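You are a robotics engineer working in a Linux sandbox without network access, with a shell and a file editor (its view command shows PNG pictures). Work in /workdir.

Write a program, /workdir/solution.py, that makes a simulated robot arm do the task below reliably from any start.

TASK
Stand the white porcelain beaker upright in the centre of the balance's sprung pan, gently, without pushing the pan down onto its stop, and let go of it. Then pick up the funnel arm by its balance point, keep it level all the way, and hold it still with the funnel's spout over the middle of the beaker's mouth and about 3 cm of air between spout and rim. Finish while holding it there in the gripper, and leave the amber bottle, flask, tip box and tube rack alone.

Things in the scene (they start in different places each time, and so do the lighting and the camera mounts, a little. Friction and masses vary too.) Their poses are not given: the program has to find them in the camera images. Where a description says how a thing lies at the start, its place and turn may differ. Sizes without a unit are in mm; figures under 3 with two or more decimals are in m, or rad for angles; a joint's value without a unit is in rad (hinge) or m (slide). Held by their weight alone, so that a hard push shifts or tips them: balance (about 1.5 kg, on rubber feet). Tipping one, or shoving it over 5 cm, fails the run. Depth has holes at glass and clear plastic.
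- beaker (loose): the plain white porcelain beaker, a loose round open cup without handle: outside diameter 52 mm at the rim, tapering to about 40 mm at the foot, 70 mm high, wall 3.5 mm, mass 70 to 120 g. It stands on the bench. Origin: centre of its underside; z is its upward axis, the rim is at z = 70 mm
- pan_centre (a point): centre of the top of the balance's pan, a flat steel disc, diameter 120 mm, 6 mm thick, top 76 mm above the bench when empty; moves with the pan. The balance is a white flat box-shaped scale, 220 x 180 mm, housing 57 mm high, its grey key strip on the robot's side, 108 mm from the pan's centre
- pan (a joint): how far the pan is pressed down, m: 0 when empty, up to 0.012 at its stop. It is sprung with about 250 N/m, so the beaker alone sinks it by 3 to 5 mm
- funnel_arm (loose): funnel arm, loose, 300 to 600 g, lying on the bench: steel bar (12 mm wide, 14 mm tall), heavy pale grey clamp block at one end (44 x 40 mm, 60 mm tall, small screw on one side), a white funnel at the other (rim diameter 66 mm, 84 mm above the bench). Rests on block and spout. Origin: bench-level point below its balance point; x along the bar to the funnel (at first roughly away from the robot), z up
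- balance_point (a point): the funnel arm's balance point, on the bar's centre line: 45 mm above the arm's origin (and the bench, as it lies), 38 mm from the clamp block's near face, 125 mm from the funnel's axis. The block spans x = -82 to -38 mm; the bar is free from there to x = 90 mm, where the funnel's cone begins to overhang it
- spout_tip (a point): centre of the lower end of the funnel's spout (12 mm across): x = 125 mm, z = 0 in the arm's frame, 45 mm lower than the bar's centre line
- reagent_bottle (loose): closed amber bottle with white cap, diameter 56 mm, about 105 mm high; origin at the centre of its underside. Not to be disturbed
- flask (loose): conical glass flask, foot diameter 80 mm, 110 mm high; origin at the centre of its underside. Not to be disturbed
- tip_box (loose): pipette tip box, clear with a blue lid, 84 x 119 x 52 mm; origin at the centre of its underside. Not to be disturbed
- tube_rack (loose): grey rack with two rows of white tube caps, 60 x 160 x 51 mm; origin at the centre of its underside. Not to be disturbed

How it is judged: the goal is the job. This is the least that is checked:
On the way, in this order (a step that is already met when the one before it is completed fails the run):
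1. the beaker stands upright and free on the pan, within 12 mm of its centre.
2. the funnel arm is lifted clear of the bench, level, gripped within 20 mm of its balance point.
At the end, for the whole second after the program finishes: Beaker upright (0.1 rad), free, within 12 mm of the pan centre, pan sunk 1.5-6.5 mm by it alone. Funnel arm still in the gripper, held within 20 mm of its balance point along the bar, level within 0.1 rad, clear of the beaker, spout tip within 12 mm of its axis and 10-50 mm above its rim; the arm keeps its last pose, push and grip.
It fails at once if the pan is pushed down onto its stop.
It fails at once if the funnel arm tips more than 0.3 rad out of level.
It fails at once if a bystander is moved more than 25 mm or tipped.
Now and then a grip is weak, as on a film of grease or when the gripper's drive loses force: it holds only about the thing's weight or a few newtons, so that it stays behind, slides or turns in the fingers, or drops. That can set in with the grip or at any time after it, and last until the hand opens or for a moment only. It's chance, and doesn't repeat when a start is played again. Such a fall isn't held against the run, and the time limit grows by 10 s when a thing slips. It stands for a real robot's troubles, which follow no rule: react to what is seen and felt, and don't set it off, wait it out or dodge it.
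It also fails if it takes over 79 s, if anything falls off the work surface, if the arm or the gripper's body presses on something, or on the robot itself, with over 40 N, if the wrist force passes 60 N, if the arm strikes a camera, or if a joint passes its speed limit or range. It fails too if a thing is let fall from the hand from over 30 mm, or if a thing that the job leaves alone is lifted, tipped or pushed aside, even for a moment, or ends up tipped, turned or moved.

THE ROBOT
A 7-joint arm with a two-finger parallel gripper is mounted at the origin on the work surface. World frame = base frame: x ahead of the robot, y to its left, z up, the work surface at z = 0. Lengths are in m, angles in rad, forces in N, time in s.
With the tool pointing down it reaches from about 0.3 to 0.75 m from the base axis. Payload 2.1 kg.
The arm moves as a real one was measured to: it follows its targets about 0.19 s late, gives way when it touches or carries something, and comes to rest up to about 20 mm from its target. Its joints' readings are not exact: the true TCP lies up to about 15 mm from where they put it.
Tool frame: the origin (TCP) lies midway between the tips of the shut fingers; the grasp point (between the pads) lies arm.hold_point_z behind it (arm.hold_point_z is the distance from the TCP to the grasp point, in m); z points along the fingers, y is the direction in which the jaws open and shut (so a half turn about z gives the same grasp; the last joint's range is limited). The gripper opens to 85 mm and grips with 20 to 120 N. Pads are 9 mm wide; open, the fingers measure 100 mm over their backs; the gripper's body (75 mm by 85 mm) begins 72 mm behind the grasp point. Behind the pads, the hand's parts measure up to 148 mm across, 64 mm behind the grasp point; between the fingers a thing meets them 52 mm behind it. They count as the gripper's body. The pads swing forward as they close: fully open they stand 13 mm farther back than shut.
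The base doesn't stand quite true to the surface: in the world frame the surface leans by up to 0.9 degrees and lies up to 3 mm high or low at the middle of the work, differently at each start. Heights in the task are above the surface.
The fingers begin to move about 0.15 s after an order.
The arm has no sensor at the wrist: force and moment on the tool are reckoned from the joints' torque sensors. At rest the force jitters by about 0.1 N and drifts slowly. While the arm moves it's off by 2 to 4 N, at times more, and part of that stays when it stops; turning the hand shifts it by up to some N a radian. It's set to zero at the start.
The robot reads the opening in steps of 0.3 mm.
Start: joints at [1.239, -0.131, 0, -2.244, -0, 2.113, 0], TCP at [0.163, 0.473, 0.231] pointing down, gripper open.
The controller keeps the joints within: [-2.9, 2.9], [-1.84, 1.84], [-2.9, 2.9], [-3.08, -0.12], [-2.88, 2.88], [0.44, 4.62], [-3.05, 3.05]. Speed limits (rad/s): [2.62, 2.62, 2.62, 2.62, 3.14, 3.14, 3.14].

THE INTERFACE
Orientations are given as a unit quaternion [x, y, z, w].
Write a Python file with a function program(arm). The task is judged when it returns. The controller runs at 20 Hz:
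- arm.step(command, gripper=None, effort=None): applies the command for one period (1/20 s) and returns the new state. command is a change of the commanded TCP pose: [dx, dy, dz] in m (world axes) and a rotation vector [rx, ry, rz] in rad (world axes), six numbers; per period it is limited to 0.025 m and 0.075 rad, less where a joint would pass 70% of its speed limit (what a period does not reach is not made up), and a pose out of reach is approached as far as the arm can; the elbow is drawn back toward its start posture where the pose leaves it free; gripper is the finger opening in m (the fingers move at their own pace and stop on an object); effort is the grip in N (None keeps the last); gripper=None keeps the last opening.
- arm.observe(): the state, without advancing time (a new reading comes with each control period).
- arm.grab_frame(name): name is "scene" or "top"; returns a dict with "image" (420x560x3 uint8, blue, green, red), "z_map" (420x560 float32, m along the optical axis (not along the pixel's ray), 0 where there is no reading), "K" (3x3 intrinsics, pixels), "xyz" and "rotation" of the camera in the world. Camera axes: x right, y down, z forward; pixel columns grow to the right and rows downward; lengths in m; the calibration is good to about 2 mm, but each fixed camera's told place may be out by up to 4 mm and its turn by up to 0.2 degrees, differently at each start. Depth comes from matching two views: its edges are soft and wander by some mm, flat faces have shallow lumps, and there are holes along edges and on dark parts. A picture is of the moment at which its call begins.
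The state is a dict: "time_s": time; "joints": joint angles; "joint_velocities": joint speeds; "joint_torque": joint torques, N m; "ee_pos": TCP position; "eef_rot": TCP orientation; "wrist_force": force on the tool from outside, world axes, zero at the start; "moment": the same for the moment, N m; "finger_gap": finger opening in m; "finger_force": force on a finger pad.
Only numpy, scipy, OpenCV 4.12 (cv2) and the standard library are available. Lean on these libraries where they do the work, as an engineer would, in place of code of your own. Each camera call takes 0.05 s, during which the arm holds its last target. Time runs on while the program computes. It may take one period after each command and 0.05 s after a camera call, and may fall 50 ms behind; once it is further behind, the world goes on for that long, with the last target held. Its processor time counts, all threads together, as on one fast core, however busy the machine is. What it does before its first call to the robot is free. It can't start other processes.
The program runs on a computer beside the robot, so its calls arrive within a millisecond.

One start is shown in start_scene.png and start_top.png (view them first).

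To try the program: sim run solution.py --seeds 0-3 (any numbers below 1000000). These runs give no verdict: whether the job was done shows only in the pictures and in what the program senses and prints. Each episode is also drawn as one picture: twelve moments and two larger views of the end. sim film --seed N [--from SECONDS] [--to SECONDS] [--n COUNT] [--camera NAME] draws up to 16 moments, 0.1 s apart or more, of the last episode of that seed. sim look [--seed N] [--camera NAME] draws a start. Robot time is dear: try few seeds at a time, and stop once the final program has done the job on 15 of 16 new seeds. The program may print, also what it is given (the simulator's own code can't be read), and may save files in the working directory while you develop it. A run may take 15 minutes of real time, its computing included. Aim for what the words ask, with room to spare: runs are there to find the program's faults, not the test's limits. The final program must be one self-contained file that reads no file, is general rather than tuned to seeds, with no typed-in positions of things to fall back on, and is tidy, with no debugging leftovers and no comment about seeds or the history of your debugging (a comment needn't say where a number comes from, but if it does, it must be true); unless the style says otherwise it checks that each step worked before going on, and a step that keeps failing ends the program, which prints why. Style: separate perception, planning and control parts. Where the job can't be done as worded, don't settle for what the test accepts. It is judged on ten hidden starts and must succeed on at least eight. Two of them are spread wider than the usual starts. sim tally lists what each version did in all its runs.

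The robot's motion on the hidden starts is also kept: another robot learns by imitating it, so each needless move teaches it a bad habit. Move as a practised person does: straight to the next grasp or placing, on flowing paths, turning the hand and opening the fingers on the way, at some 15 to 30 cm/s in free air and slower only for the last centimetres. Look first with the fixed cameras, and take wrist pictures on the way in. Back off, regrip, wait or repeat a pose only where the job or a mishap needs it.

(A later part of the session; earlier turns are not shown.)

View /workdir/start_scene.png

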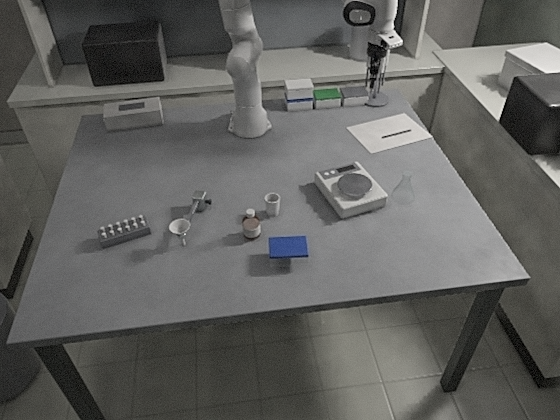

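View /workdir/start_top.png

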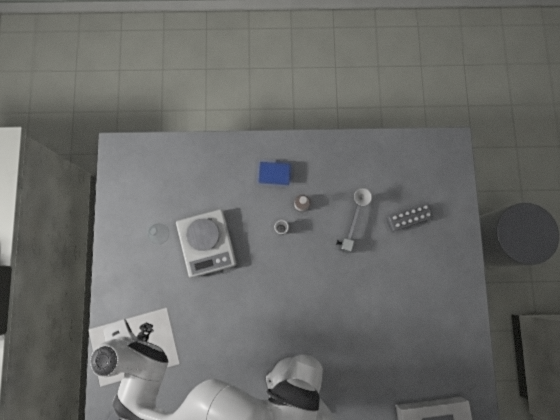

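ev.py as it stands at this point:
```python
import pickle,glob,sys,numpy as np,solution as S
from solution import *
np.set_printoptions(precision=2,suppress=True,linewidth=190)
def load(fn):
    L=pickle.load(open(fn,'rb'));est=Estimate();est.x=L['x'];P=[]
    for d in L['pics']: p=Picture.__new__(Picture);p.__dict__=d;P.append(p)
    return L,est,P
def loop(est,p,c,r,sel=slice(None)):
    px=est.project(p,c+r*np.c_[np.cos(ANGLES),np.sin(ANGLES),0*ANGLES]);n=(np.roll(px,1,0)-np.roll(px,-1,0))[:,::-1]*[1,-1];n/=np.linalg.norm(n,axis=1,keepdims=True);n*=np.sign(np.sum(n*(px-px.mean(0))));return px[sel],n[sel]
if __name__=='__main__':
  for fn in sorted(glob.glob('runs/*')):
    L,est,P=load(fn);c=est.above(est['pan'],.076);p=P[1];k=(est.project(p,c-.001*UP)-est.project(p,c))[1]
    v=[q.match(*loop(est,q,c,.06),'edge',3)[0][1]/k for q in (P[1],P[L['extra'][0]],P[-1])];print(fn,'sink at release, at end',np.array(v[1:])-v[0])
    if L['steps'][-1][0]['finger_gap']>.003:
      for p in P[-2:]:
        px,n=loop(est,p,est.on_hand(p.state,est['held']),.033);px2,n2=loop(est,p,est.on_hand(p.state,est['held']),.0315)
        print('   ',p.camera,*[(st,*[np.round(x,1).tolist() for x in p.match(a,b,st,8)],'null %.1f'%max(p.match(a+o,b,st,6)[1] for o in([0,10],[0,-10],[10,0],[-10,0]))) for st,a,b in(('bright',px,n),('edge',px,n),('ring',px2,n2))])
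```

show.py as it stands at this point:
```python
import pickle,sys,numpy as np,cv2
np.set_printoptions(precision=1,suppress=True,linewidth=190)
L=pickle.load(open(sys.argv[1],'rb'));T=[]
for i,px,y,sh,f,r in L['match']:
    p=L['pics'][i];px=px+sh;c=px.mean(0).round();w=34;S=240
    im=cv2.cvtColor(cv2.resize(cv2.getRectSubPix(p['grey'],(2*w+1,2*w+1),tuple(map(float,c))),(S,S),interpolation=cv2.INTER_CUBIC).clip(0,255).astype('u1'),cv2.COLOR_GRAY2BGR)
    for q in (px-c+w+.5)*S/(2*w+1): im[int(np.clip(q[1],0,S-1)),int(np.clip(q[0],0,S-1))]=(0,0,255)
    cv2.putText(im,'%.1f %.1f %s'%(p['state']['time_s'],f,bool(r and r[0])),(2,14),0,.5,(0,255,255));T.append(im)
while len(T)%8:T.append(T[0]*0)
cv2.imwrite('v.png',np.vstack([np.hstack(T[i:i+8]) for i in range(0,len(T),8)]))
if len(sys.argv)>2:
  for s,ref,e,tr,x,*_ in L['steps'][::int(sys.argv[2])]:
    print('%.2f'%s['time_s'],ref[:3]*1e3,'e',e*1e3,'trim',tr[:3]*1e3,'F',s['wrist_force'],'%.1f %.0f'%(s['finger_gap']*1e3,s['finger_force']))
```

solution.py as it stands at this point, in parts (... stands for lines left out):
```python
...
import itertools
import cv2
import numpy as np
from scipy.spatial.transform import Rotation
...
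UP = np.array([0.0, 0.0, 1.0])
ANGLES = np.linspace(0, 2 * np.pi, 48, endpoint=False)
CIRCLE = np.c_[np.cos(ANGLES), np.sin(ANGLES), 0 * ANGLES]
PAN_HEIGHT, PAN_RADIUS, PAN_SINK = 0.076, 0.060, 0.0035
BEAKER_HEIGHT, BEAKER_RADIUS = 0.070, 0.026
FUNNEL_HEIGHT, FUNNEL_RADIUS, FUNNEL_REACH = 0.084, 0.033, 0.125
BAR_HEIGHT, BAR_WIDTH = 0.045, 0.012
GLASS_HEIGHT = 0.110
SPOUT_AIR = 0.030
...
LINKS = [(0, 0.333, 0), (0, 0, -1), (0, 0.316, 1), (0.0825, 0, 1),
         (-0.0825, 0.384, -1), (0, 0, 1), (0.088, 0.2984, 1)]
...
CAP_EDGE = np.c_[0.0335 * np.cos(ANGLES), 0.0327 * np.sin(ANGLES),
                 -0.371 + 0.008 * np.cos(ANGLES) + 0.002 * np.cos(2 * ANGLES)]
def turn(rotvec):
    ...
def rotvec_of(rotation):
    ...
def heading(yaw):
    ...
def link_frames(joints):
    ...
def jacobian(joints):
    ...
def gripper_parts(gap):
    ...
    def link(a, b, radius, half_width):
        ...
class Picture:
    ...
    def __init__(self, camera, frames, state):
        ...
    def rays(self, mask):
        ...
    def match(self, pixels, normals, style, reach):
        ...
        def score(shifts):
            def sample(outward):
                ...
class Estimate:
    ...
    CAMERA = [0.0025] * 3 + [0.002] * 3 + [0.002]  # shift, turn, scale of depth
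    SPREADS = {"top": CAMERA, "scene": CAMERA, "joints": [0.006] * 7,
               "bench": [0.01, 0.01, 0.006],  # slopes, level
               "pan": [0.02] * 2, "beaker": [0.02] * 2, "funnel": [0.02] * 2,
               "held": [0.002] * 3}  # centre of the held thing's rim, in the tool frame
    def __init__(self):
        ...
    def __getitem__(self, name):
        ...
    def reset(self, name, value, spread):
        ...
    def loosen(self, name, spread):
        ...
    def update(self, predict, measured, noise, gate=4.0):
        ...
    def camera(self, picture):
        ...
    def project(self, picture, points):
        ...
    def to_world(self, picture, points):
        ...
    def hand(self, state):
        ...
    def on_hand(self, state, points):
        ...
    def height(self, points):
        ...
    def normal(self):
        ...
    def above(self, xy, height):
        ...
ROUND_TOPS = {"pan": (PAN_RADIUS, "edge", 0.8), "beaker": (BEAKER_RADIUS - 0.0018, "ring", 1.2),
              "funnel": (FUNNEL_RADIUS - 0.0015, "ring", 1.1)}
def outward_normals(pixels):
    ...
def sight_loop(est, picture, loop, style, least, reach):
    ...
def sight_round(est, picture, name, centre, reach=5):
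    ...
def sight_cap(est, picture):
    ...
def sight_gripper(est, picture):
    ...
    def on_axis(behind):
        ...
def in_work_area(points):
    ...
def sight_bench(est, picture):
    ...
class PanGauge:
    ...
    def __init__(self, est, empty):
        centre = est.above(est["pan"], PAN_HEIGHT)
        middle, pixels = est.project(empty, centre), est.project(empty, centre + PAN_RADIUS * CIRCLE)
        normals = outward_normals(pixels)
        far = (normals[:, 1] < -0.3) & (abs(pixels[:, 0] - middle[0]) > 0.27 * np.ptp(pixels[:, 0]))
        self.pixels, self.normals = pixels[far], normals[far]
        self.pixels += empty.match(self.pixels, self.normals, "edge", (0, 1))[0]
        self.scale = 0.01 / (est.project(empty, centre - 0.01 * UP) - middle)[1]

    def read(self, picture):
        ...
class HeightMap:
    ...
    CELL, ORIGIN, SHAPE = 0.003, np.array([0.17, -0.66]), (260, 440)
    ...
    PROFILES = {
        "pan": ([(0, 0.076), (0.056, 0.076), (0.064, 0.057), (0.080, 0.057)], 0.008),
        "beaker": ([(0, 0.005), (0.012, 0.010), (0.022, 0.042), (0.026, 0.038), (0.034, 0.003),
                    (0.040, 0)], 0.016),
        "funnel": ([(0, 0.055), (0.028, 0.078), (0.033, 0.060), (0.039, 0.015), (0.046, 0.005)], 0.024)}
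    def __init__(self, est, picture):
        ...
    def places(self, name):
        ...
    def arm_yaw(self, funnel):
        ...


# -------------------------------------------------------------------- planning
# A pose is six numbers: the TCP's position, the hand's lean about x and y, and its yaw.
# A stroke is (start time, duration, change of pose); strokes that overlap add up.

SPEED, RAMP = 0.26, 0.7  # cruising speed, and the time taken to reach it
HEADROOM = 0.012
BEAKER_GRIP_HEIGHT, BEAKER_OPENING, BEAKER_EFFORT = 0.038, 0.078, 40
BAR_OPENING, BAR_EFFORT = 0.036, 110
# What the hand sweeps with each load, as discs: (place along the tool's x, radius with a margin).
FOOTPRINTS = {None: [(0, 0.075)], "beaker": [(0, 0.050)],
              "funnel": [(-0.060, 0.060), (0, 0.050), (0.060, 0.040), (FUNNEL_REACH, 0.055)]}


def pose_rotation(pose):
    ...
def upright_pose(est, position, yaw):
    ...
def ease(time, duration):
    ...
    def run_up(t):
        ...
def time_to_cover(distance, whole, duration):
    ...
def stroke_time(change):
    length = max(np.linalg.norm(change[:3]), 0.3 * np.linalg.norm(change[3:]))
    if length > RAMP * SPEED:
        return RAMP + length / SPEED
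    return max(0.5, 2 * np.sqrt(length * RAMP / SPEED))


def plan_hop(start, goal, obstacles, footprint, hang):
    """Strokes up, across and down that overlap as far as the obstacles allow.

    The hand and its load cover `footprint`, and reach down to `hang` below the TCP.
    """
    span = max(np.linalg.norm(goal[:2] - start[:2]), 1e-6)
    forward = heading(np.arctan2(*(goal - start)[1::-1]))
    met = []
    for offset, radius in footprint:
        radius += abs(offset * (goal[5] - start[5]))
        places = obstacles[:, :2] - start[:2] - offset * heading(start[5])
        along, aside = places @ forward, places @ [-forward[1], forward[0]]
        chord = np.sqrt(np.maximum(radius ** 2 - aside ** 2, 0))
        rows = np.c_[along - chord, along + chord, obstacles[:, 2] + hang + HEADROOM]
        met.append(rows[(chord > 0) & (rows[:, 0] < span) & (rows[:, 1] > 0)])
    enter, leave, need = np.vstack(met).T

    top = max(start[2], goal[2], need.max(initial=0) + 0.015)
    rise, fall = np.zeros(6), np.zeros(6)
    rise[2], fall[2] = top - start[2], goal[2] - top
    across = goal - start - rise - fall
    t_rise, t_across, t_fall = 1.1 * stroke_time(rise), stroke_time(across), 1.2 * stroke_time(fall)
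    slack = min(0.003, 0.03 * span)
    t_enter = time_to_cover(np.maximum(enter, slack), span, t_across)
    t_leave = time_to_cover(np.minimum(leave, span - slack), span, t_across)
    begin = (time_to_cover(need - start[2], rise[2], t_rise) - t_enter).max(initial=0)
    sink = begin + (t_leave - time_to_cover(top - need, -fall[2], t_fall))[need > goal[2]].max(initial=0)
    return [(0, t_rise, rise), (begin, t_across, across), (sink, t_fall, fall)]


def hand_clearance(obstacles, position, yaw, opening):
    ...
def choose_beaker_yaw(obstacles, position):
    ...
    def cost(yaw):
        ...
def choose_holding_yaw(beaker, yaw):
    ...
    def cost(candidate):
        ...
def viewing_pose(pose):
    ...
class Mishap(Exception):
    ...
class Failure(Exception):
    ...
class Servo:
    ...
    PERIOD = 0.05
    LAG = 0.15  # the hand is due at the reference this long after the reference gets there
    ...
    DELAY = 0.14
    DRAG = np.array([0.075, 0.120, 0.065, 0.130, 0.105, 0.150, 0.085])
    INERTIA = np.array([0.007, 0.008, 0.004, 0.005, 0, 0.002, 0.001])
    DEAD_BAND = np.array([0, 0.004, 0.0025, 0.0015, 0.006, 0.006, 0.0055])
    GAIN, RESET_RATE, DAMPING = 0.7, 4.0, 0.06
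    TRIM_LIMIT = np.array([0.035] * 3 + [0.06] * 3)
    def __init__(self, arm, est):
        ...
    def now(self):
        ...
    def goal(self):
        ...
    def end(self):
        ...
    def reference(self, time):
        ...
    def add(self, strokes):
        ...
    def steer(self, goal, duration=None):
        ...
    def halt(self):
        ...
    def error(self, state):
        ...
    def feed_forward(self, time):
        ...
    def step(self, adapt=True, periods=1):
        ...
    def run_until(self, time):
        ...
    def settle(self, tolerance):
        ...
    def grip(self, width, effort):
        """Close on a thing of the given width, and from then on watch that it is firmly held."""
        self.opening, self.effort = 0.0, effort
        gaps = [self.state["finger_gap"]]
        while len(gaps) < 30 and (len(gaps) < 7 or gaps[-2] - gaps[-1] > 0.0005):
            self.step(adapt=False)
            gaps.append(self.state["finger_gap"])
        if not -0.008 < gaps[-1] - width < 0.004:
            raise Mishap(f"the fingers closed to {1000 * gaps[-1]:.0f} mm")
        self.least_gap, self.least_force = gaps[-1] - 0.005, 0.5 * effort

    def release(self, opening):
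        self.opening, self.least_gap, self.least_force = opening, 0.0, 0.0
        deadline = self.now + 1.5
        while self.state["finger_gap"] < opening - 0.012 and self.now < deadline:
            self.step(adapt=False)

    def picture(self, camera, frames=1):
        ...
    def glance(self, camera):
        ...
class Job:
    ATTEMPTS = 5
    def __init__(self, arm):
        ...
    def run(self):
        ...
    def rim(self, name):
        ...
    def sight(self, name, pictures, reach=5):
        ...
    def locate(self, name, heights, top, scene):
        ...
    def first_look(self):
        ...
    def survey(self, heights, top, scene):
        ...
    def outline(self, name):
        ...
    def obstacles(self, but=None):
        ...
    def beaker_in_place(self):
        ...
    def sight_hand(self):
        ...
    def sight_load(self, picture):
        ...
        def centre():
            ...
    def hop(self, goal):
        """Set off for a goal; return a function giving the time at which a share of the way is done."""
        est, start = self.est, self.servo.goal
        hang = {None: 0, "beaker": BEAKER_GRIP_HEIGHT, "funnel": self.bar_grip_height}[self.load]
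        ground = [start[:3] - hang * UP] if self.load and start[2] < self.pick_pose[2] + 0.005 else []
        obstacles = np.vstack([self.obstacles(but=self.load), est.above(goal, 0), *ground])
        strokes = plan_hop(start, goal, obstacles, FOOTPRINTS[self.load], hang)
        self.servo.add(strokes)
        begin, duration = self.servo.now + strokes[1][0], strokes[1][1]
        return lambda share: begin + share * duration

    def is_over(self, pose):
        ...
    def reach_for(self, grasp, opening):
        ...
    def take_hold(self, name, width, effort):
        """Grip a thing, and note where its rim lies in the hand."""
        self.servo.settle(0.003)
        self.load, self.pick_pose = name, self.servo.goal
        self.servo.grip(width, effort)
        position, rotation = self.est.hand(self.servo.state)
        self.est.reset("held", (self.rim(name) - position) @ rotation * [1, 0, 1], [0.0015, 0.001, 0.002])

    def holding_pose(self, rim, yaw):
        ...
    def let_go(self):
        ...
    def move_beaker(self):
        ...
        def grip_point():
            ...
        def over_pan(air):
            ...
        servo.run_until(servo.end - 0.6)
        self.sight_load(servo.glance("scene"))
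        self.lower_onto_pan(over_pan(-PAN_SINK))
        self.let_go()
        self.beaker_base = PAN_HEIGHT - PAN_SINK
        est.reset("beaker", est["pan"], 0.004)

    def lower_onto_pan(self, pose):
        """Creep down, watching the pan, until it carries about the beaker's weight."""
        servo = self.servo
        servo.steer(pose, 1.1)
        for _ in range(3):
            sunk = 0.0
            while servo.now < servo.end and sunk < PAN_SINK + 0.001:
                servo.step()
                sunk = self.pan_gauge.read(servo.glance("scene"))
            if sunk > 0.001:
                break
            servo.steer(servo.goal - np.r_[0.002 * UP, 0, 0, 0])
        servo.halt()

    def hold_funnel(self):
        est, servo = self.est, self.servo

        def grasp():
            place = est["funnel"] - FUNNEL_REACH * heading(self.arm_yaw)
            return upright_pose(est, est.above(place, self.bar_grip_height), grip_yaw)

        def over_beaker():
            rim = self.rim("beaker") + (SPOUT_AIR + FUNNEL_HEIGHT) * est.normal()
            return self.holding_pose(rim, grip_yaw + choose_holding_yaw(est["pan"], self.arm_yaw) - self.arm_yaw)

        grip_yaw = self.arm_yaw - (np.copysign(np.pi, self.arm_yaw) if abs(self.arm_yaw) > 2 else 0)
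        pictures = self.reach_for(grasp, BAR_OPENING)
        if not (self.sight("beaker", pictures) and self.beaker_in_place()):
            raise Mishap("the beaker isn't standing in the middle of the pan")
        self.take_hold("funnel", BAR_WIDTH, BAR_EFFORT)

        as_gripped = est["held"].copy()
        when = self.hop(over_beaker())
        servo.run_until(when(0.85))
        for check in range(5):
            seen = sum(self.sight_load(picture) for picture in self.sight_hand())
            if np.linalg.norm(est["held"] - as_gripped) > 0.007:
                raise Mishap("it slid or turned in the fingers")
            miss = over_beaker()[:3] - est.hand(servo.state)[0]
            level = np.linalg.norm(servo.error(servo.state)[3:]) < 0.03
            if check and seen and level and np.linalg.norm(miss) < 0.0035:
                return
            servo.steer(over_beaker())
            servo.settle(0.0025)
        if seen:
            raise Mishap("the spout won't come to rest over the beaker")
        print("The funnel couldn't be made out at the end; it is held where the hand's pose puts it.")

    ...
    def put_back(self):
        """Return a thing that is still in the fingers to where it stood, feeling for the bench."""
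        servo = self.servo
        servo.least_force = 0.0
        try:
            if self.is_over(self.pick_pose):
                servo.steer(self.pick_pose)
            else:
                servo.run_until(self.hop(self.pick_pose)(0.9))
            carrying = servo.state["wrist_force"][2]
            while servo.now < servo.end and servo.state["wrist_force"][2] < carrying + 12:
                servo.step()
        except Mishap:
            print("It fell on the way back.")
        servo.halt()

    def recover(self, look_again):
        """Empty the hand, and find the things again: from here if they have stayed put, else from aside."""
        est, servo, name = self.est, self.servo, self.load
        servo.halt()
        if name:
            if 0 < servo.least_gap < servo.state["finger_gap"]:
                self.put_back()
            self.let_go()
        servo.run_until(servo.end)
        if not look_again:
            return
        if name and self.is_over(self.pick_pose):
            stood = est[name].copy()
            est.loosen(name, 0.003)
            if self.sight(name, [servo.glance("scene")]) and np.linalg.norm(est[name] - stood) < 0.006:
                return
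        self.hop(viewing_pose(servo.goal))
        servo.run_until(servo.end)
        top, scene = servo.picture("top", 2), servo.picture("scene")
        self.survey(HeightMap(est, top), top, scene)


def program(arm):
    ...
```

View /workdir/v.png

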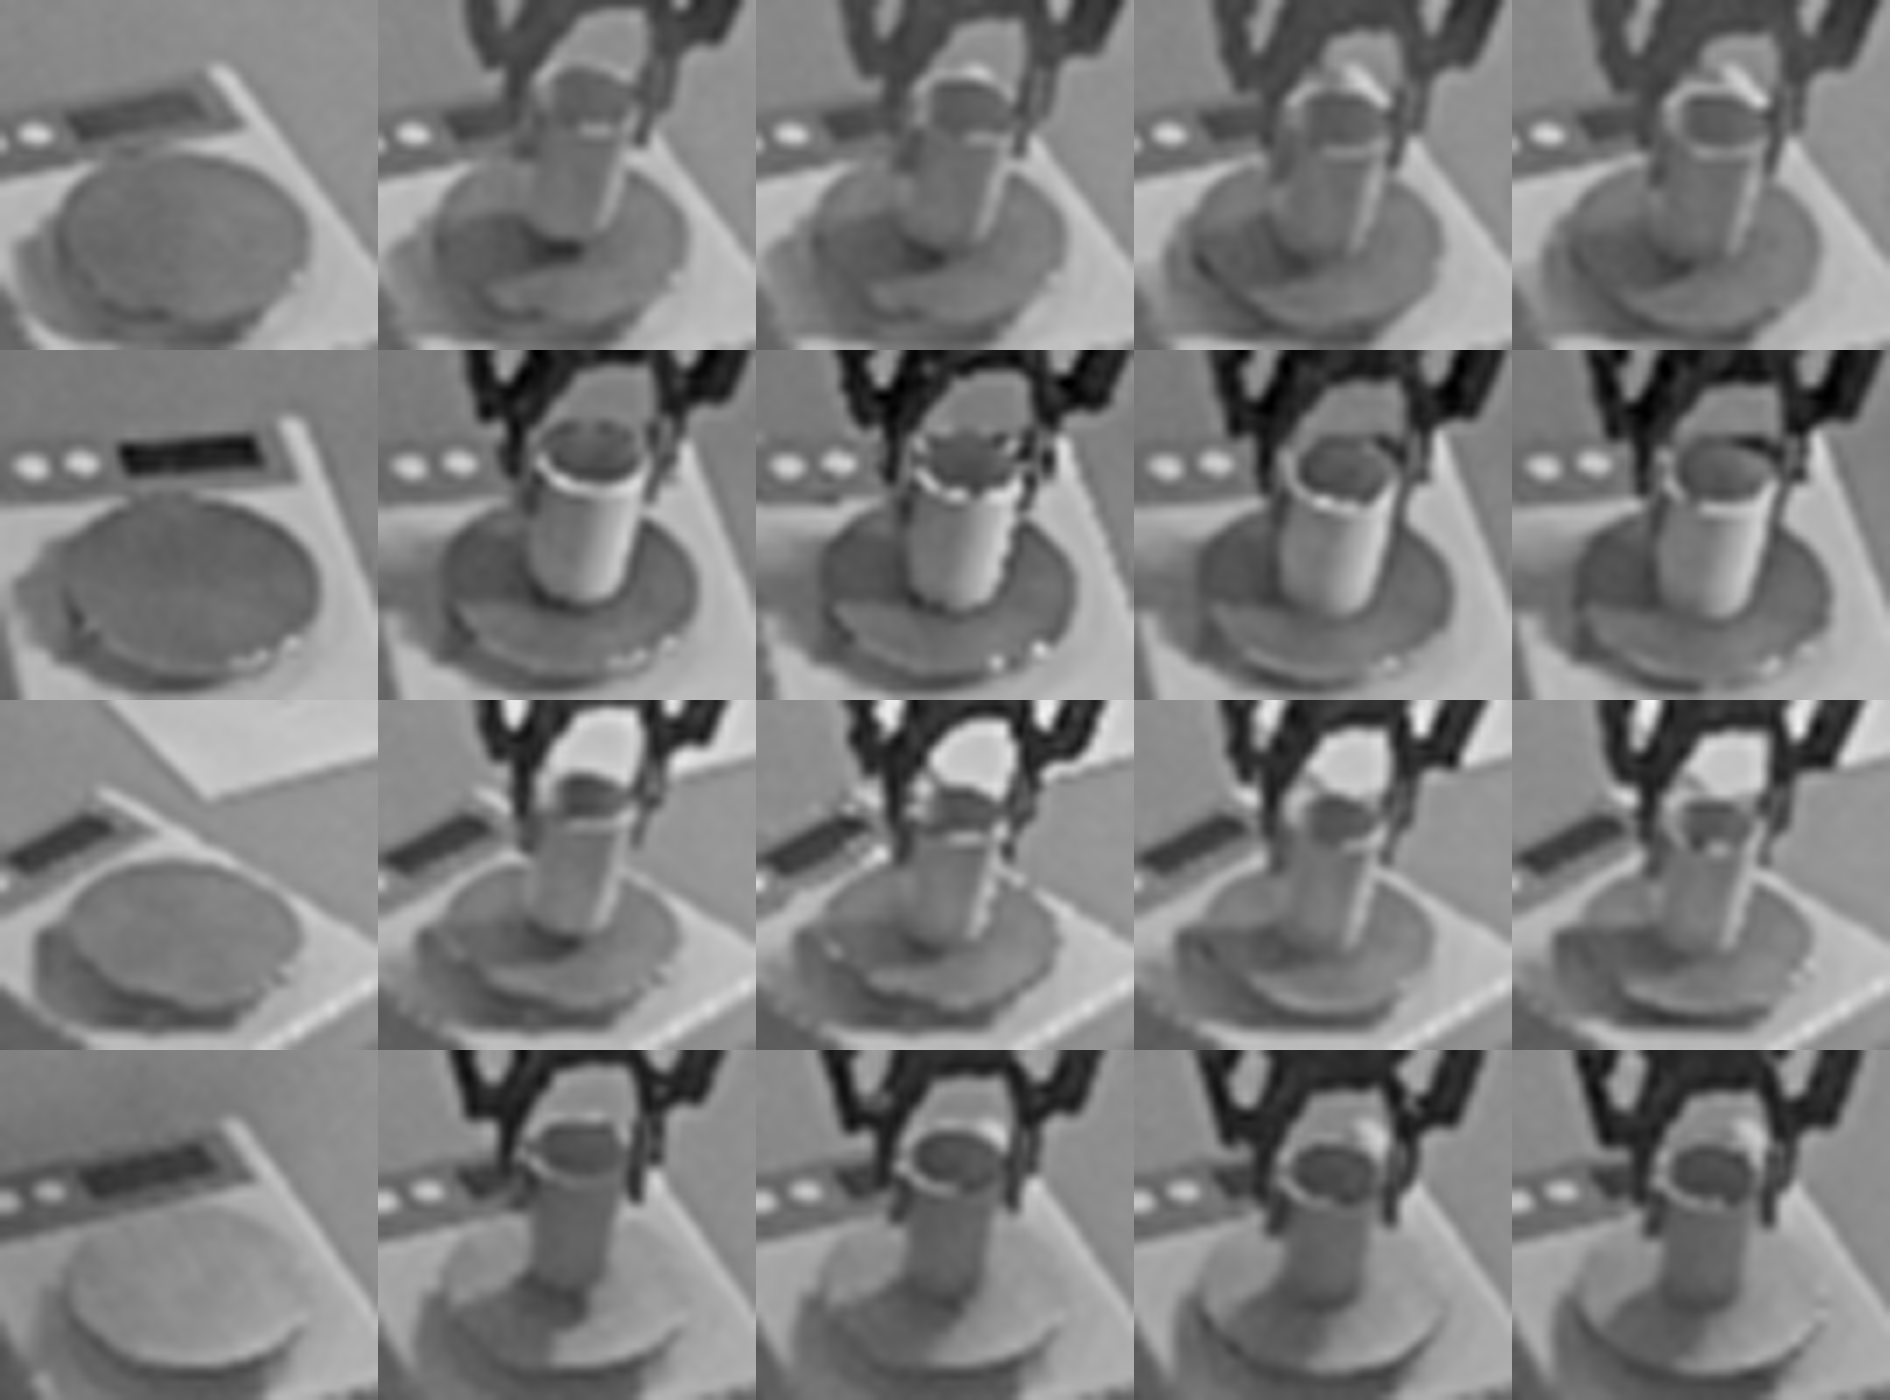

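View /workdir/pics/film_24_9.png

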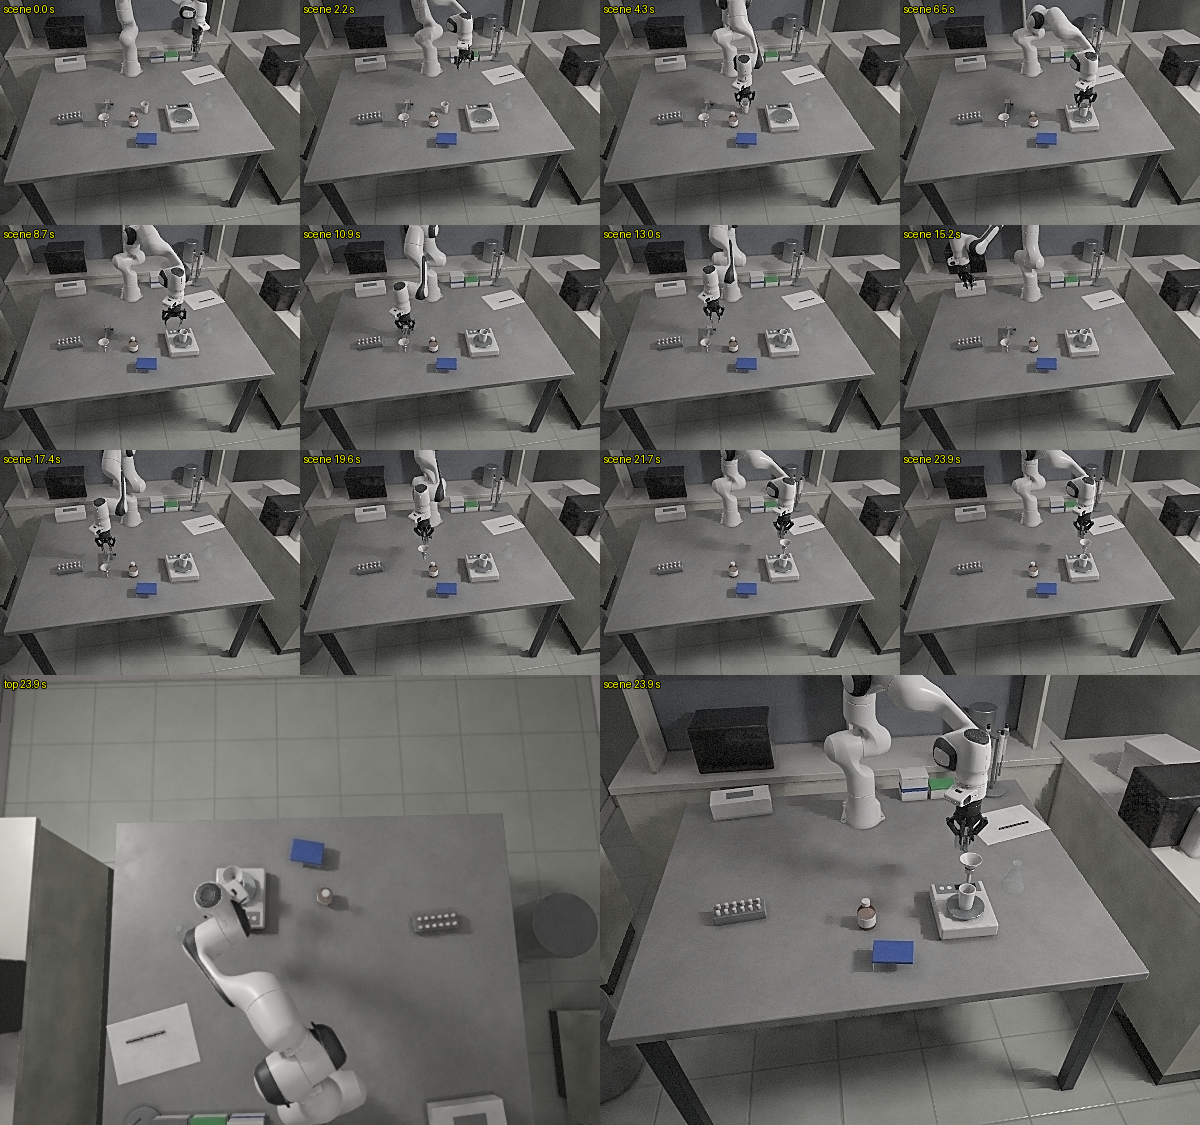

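```bash
cd /workdir; export OMP_NUM_THREADS=1; cat > ev3.py <<'E'
from ev import *
for fn in sorted(glob.glob('runs/*')+glob.glob('old/*')):
    L,est,P=load(fn);g=PanGauge(est,P[1]);print(fn)
    for st in('edge','dark'):
      o=[]
      for q in P[1:]:
        if q.camera=='scene' and (q.state['finger_force']>30 and q.state['finger_gap']>.04 or q is P[-1] or q is P[1]):
            sh,f=q.match(g.pixels+[0,.7],g.normals,st,(0,1.4));o.append('%.1f/%.1f'%((sh[1]+.7)*g.scale*1e3,f))
      print('  ',st,*o)
    print('   ring',*['%.1f,%.1f/%.1f'%(*sh,f) for i,px,y,sh,f,r in L['match'] if y=='ring' and P[i].state['finger_force']>30])
E
python3 ev3.py
```

```text
old/3144311.pkl
   edge 0.0/3.1 0.5/3.0 0.0/3.1 3.6/2.9 4.1/3.0
   dark 0.0/3.1 0.5/3.0 0.0/3.1 3.6/2.9 4.1/3.0
   ring 1.4,-1.5/1.9 -0.1,-0.3/1.9 0.2,0.2/2.4 0.0,-0.4/2.6
old/3212723.pkl
   edge 0.0/3.1 0.0/3.0 -0.4/3.0 1.8/3.0 2.2/3.1
   dark 0.0/3.1 0.0/3.0 -0.4/3.0 1.8/3.0 2.2/3.1
   ring 0.2,-0.8/2.1 0.3,-0.2/2.1 -0.4,-0.1/2.5 0.1,-0.5/2.9
old/3275352.pkl
   edge 0.0/3.1 -0.4/3.0 -0.4/3.0 2.2/2.9 2.7/2.9
   dark 0.0/3.1 -0.4/3.0 -0.4/3.0 2.2/2.9 2.7/2.9
   ring 0.7,-0.1/1.7 0.2,-0.4/1.8 0.3,0.1/2.4 -0.1,-0.3/2.5
old/3337256.pkl
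   edge 0.0/2.7 0.9/2.6 -0.9/2.6 2.6/2.5 3.1/2.6
   dark 0.0/2.7 -0.9/2.6 -0.9/2.6 2.6/2.5 3.1/2.6
   ring 1.2,-0.8/1.8 0.7,-0.2/1.6 0.3,-0.3/2.2 0.0,-0.5/2.9
runs/3039212.pkl
   edge 0.0/2.7 0.4/2.6 0.0/2.6 0.0/2.6 0.0/2.6 0.0/2.6 -0.9/2.6 0.0/2.6 0.0/2.6 3.5/2.6 1.7/2.6 3.5/2.6 3.1/2.7
   dark 0.0/2.7 0.4/2.6 0.0/2.6 0.0/2.6 0.0/2.6 0.0/2.6 0.0/2.5 0.0/2.6 2.6/2.6 3.5/2.6 3.9/2.5 5.7/2.4 3.1/2.7
   ring 0.7,-0.5/1.7 0.3,-0.4/1.5 0.5,0.1/0.7 -0.1,0.2/1.9 0.0,0.4/0.9 -0.3,-0.1/1.6
runs/3427345.pkl
   edge 0.0/2.8 3.5/3.0
   dark 0.0/2.8 3.5/3.0
   ring 1.1,0.1/1.2 -0.4,-0.3/2.2 -0.1,0.3/1.3 -0.1,-0.1/2.4
runs/3556395.pkl
   edge 0.0/2.7 0.4/2.6 0.4/2.7 0.0/2.7 0.0/2.7 0.0/2.7 0.0/2.7 0.4/2.7 2.2/2.7 2.7/2.7 3.1/2.7 3.6/2.7 3.1/2.8
   dark 0.0/2.7 0.4/2.6 0.4/2.7 0.0/2.7 0.0/2.7 0.0/2.7 0.0/2.7 0.4/2.7 2.2/2.7 2.7/2.7 3.1/2.7 3.6/2.7 3.1/2.8
   ring 0.7,-0.3/1.8 0.8,-0.1/1.8 1.5,0.4/1.6 -0.1,-0.4/1.6 0.0,0.2/1.8 0.2,-0.2/2.0
runs/3732043.pkl
   edge 0.0/1.5 1.3/1.6 1.3/1.5 1.8/1.6 1.3/1.5 1.3/1.7 1.8/1.6 1.8/1.7 1.8/1.7 -2.2/1.3 -2.2/1.3 -2.7/1.4 1.8/1.5 2.2/1.3
   dark 5.8/1.0 5.3/1.1 5.3/1.0 4.9/1.1 5.3/1.0 4.9/1.0 5.3/1.1 4.4/1.2 5.3/1.5 6.2/1.1 7.1/1.1 5.8/1.3 6.2/1.4 6.7/1.1
   ring 1.0,-1.0/1.9 -0.1,-0.4/2.1 -0.3,0.2/1.4 0.3,0.1/2.1 -0.2,0.0/1.3 0.1,0.0/2.1
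```

```bash
cd /workdir; python3 show.py runs/3427345.pkl 2 | awk '$1>3.8 && $1<9' | sed 's/ e .*trim.*F/ F/'; python3 - <<'E'
s=open('solution.py').read()
def rep(a,b):
    global s
    assert a in s,a
    s=s.replace(a,b)
rep('''        self.pixels += empty.match(self.pixels, self.normals, "edge", (0, 1))[0]
''','''        self.pixels += empty.match(self.pixels, self.normals, "dark", (0, 1))[0]
''')
rep('''        return self.scale * picture.match(self.pixels + [0, 0.7], self.normals, "edge", (0, 1.4))[0][1] \\
            + self.scale * 0.7
''','''        """The depth to which the pan has sunk, or NaN where it doesn't stand out against the housing."""
        shift, score = picture.match(self.pixels, self.normals, "dark", (0, 2.1))
        return self.scale * shift[1] if score > 2.2 else np.nan
''')
a=s.index("    def lower_onto_pan");b=s.index("    def hold_funnel")
s=s[:a]+'''    def lower_onto_pan(self, pose):
        """Creep down until the pan carries about the beaker's weight, stopping short or going on if it shows."""
        servo, sunk = self.servo, [0.0, 0.0]
        servo.steer(pose, 1.1)
        for extra in 0.002, 0.002, 0:
            while servo.now < servo.end - servo.LAG:
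                servo.step()
                sunk.append(self.pan_gauge.read(servo.glance("scene")))
                if np.min(sunk[-2:]) > PAN_SINK + 0.001:
                    servo.halt()
                    return
            if not (extra and np.max(sunk[-2:]) < 0.001):
                return
            servo.steer(servo.goal - np.r_[extra * UP, 0, 0, 0])

'''+s[b:]
rep('''            self.step(adapt=False)
            gaps.append''','''            self.step(adapt=self.state["finger_force"] < 1)
            gaps.append''')
rep("self.servo.settle(0.003)","self.servo.settle(0.0025)")
rep('''        ground = [start[:3] - hang * UP] if self.load and start[2] < self.pick_pose[2] + 0.005 else []
        obstacles = np.vstack([self.obstacles(but=self.load), est.above(goal, 0), *ground])
        strokes = plan_hop(start, goal, obstacles, FOOTPRINTS[self.load], hang)
''','''        straight_up = self.pick_pose[2] + FIRST_LIFT if self.load else start[2]
        obstacles = np.vstack([self.obstacles(but=self.load), est.above(goal, 0)])
        strokes = plan_hop(start, goal, obstacles, FOOTPRINTS[self.load], hang, straight_up)
''')
rep('''def plan_hop(start, goal, obstacles, footprint, hang):''','''def plan_hop(start, goal, obstacles, footprint, hang, straight_up):''')
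rep('''    The hand and its load cover `footprint`, and reach down to `hang` below the TCP.
''','''    The hand and its load cover `footprint`, and reach down to `hang` below the TCP.
    The TCP doesn't set off sideways below z = `straight_up`.
''')
rep("    met = []\n","    met = [[0, 0, straight_up]] if straight_up > start[2] else []\n")
rep("HEADROOM = 0.012\n","HEADROOM = 0.012\nFIRST_LIFT = 0.040  # a load goes straight up this far, so that one that slips stays where it stood\n")
rep('''        servo.halt()
        if name:
            if 0 < servo.least_gap < servo.state["finger_gap"]:
                self.put_back()
            self.let_go()
''','''        servo.halt()
        if 0 < servo.least_gap < servo.state["finger_gap"]:
            self.put_back()
        left_in_place = name and np.linalg.norm((est.hand(servo.state)[0] - self.pick_pose[:3])[:2]) < 0.015
        if name:
            self.let_go()
''')
rep("if name and self.is_over(self.pick_pose):","if left_in_place:")
open('solution.py','w').write(s)
E
cat solution.py hook.py > dev.py; sim run dev.py --seeds 10-15
```

```text
3.86 [512.7  42.7  37.1] F [-1.8 -3.5 -1.8] 57.0 0
3.96 [512.7  42.7  37.1] F [-2.4 -2.1 -0.7] 50.5 42
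4.06 [512.7  42.7  37.1] F [-2.5  0.1 -1.7] 50.5 42
4.16 [512.7  42.7  37.1] F [-2.4 -1.5 -3.7] 50.5 42
4.26 [512.7  42.7  38.6] F [-2.8 -1.5 -2.6] 51.1 24
4.36 [513.2  43.4  43.4] F [-3.8 -2.1 -2.7] 51.1 24
4.46 [515.4  46.6  52.6] F [-3.6 -4.1 -4.1] 51.1 24
4.56 [520.4  53.6  66.2] F [-3.2 -3.1 -1.7] 51.1 24
4.66 [528.4  65.2  83.2] F [-4.6 -3.5 -2.8] 51.1 24
4.76 [539.5  81.  101.4] F [-2.3 -4.  -1.4] 51.1 24
4.86 [553.  100.3 118.3] F [-3.1 -3.8 -1.6] 51.1 24
4.96 [567.7 121.4 131.8] F [-4.4 -2.2 -1.1] 51.1 24
5.06 [582.6 142.7 140.9] F [-4.2 -2.  -1.9] 51.1 24
5.16 [597.5 164.1 145.6] F [-3.8 -2.9 -2. ] 51.1 24
5.26 [612.4 185.4 147. ] F [-4.  -2.4 -1.6] 51.1 24
5.36 [627.1 206.4 147. ] F [-1.4 -2.4 -2.2] 51.1 24
5.46 [640.5 225.6 147. ] F [-2.4 -3.5 -2.9] 51.1 24
5.56 [651.4 241.3 146. ] F [-3.2 -1.4 -0.7] 51.1 24
5.71 [662.1 256.5 138.2] F [-2.3 -1.8 -2.2] 51.1 24
5.86 [666.2 262.4 127.2] F [-4.9 -1.9 -3. ] 51.1 24
6.01 [666.6 263.  122.6] F [-3.4 -1.2 -2.2] 51.1 24
6.16 [666.6 262.6 121.8] F [-3.4 -1.5 -1.3] 51.1 24
6.31 [666.5 262.3 120.1] F [-3.3 -2.7 -2.2] 51.1 24
6.46 [666.6 262.2 117.3] F [-2.6 -2.5 -2.3] 51.1 24
6.61 [666.6 262.3 113.1] F [-2.9 -1.4 -1.7] 51.1 24
6.76 [666.7 262.3 109. ] F [-2.8 -2.3 -2.5] 51.1 24
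6.91 [666.7 262.3 106.2] F [-3.3 -3.  -1.2] 51.1 24
7.06 [666.8 262.3 105.2] F [-3.9 -3.1 -0.6] 51.1 24
7.21 [666.8 262.3 105.1] F [-2.8 -3.2 -1.2] 51.1 24
7.36 [666.8 262.3 105.1] F [-2.8 -2.9 -1.4] 51.1 24
7.46 [666.8 262.3 105.1] F [-2.9 -2.7 -1.8] 57.0 0
7.56 [666.8 262.3 105.1] F [-3.  -2.6 -1.4] 72.1 0
7.66 [666.8 262.3 105.1] F [-2.9 -2.8 -1.5] 77.9 0
7.76 [666.8 262.3 105.1] F [-2.5 -2.5 -1.1] 77.9 0
7.86 [666.8 262.3 107. ] F [-2.6 -2.8 -2.6] 77.9 0
7.96 [666.8 262.3 112.8] F [-2.5 -1.4 -2.3] 77.9 0
8.06 [666.8 262.3 123. ] F [-2.6 -2.9 -2.2] 77.9 0
8.16 [666.7 262.1 136.1] F [-4.  -0.9  0.2] 77.9 0
8.26 [666.  260.1 149.1] F [-2.7 -2.3 -0.6] 77.9 0
8.36 [663.8 254.3 158.8] F [-3.9 -1.8 -0.4] 77.9 0
8.46 [659.9 243.6 164.2] F [-2.8 -1.8 -1.1] 77.9 0
8.56 [654.  227.7 165.7] F [-2.7 -0.3 -1.9] 77.9 0
8.66 [646.5 207.4 165.7] F [-1.6 -1.7 -2.6] 77.9 0
8.76 [637.9 183.9 165.7] F [-2.6 -1.5 -2.8] 77.9 0
8.86 [628.9 159.6 165.7] F [-2.1 -2.5 -2.1] 77.9 0
8.96 [619.9 135.2 165.7] F [-2.7 -1.6 -1.9] 64.7 0
seed 10: ran (18.06 s, 0.16 s of it while the program computed)
  peaks (forces smoothed over 0.04 s; joint_speed as a share of its limit): {'wrist_N': 6.83, 'joint_speed': 0.32}
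  printed:
    3.6 grip beaker yaw 0.00 clear 41 [ 557.1 -108.4] gap 48.7 [ -0.6   0.  -30.1]
    12.0 grip funnel yaw -0.29 clear 76 [ 548.5 -265.9] gap 7.4 [123.6   0.  -56.1]
    T 16.6 held [124.3   1.1 -56.2] beaker-pan [-0.4 -1.1] err rms [2.1 1.8 1.8 5.  4.2 3. ] max [ 7.5  5.4  9.5 13.1 11.7  8.9] sink [0.  0.  0.  0.  0.  0.4 1.3 1.8] end 3.5
    unseen: 
    runs/3706157.pkl
seed 11: ran (18.4 s, 0.15 s of it while the program computed)
  peaks (forces smoothed over 0.04 s; joint_speed as a share of its limit): {'wrist_N': 7.78, 'joint_speed': 0.29}
  printed:
    3.5 grip beaker yaw 0.00 clear 31 [543.4 -92.7] gap 49.0 [ -1.2  -0.  -31.3]
    12.2 grip funnel yaw 0.37 clear 56 [ 407.7 -406. ] gap 7.7 [122.7  -0.  -56.9]
    T 16.9 held [123.3   0.4 -54.4] beaker-pan [1.9 1.3] err rms [1.9 1.9 1.8 5.2 4.6 3.4] max [ 6.4  5.5  8.4 12.4 12.1 11.8] sink [0.  0.  0.  0.  0.  0.  0.5 0.9 1.4 1.8 1.4 3.2] end 1.4
    unseen: 12.1s/dark48:-0.5,0.2,f1.9
    runs/3141230.pkl
seed 12: ran (18.5 s, 0.15 s of it while the program computed)
  peaks (forces smoothed over 0.04 s; joint_speed as a share of its limit): {'wrist_N': 6.87, 'joint_speed': 0.29}
  printed:
    3.3 grip beaker yaw 0.00 clear 41 [577.   -3.9] gap 49.0 [ -3.3   0.  -31.6]
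    10.2 grip funnel yaw 0.08 clear 82 [ 420.1 -199.6] gap 7.7 [125.    0.  -57.6]
    Trouble with the funnel: the grip went weak.
    12.8 grip funnel yaw 0.08 clear 82 [ 420.  -199.5] gap 7.7 [123.6  -0.  -56.7]
    T 17.0 held [123.9   0.6 -57. ] beaker-pan [-1.2 -2.7] err rms [1.7 1.6 1.6 4.1 4.9 3.2] max [ 5.6  4.8  7.9 10.5 12.8  9. ] sink [nan nan nan nan nan nan nan nan] end nan
    unseen: 
    runs/3187838.pkl
seed 13: ran (17.03 s, 0.13 s of it while the program computed)
  peaks (forces smoothed over 0.04 s; joint_speed as a share of its limit): {'wrist_N': 6.65, 'joint_speed': 0.28}
  printed:
    3.5 grip beaker yaw 0.00 clear 30 [692.5  39.3] gap 50.2 [ -0.7  -0.  -29.8]
    11.5 grip funnel yaw 0.56 clear 156 [ 556.8 -164.8] gap 7.4 [124.5   0.  -56.4]
    T 15.5 held [124.1   0.2 -56.4] beaker-pan [1.  2.3] err rms [2.2 1.6 1.9 3.9 3.8 2.8] max [ 7.3  5.   9.7 10.5 12.6 13. ] sink [0.  0.  0.  0.  0.  1.3 2.2 3.1] end 2.6
    unseen: 14.7t/ring48:0.4,-0.2,f0.8 15.4t/ring48:-0.2,-0.2,f0.9
    runs/3663630.pkl
seed 14: ran (16.72 s, 0.17 s of it while the program computed)
  peaks (forces smoothed over 0.04 s; joint_speed as a share of its limit): {'wrist_N': 9.09, 'joint_speed': 0.37}
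  printed:
    3.0 grip beaker yaw 0.00 clear 78 [440.4  16.3] gap 50.2 [ -2.3  -0.  -31.1]
    10.6 grip funnel yaw -0.16 clear 26 [ 482.6 -373.1] gap 7.4 [123.1   0.  -56.1]
    T 15.2 held [123.8   0.6 -56.4] beaker-pan [-0.5  0.5] err rms [2.3 2.2 2.7 4.9 5.5 4.2] max [ 8.6  6.3 12.2 13.9 18.  15.6] sink [0.4 0.4 0.4 0.4 0.4 0.4 2.2 3.1] end 1.8
    unseen: 15.1t/ring48:0.0,0.5,f1.0
    runs/3357073.pkl
seed 15: ran (20.23 s, 0.13 s of it while the program computed)
  peaks (forces smoothed over 0.04 s; joint_speed as a share of its limit): {'wrist_N': 15.68, 'joint_speed': 0.34}
  printed:
    2.9 grip beaker yaw 0.00 clear 40 [453.9  24.8] gap 49.6 [ -2.    0.  -31.3]
    9.8 grip funnel yaw -0.07 clear 119 [ 536.3 -245.4] gap 7.7 [123.2   0.  -56.6]
    Trouble with the funnel: the grip went weak.
    14.5 grip funnel yaw -0.07 clear 119 [ 536.3 -245.8] gap 8.0 [124.    0.  -58.2]
    T 18.7 held [124.5   1.7 -59.1] beaker-pan [0.5 1.1] err rms [2.2 2.4 2.6 5.  4.8 4.1] max [ 6.7  9.2  8.9 16.5 15.4 16.6] sink [ 0.   0.   0.   0.  -0.4  0.   2.6  3.1] end 3.5
    unseen: 18.6t/ring48:-0.5,-0.4,f1.0
    runs/3178591.pkl
seed 10 drawn, picture: /workdir/pics/film_30_10.png
seed 11 drawn, picture: /workdir/pics/film_30_11.png
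seed 12 drawn, picture: /workdir/pics/film_30_12.png
seed 13 drawn, picture: /workdir/pics/film_30_13.png
seed 14 drawn, picture: /workdir/pics/film_30_14.png
seed 15 drawn, picture: /workdir/pics/film_30_15.png
6 run
```

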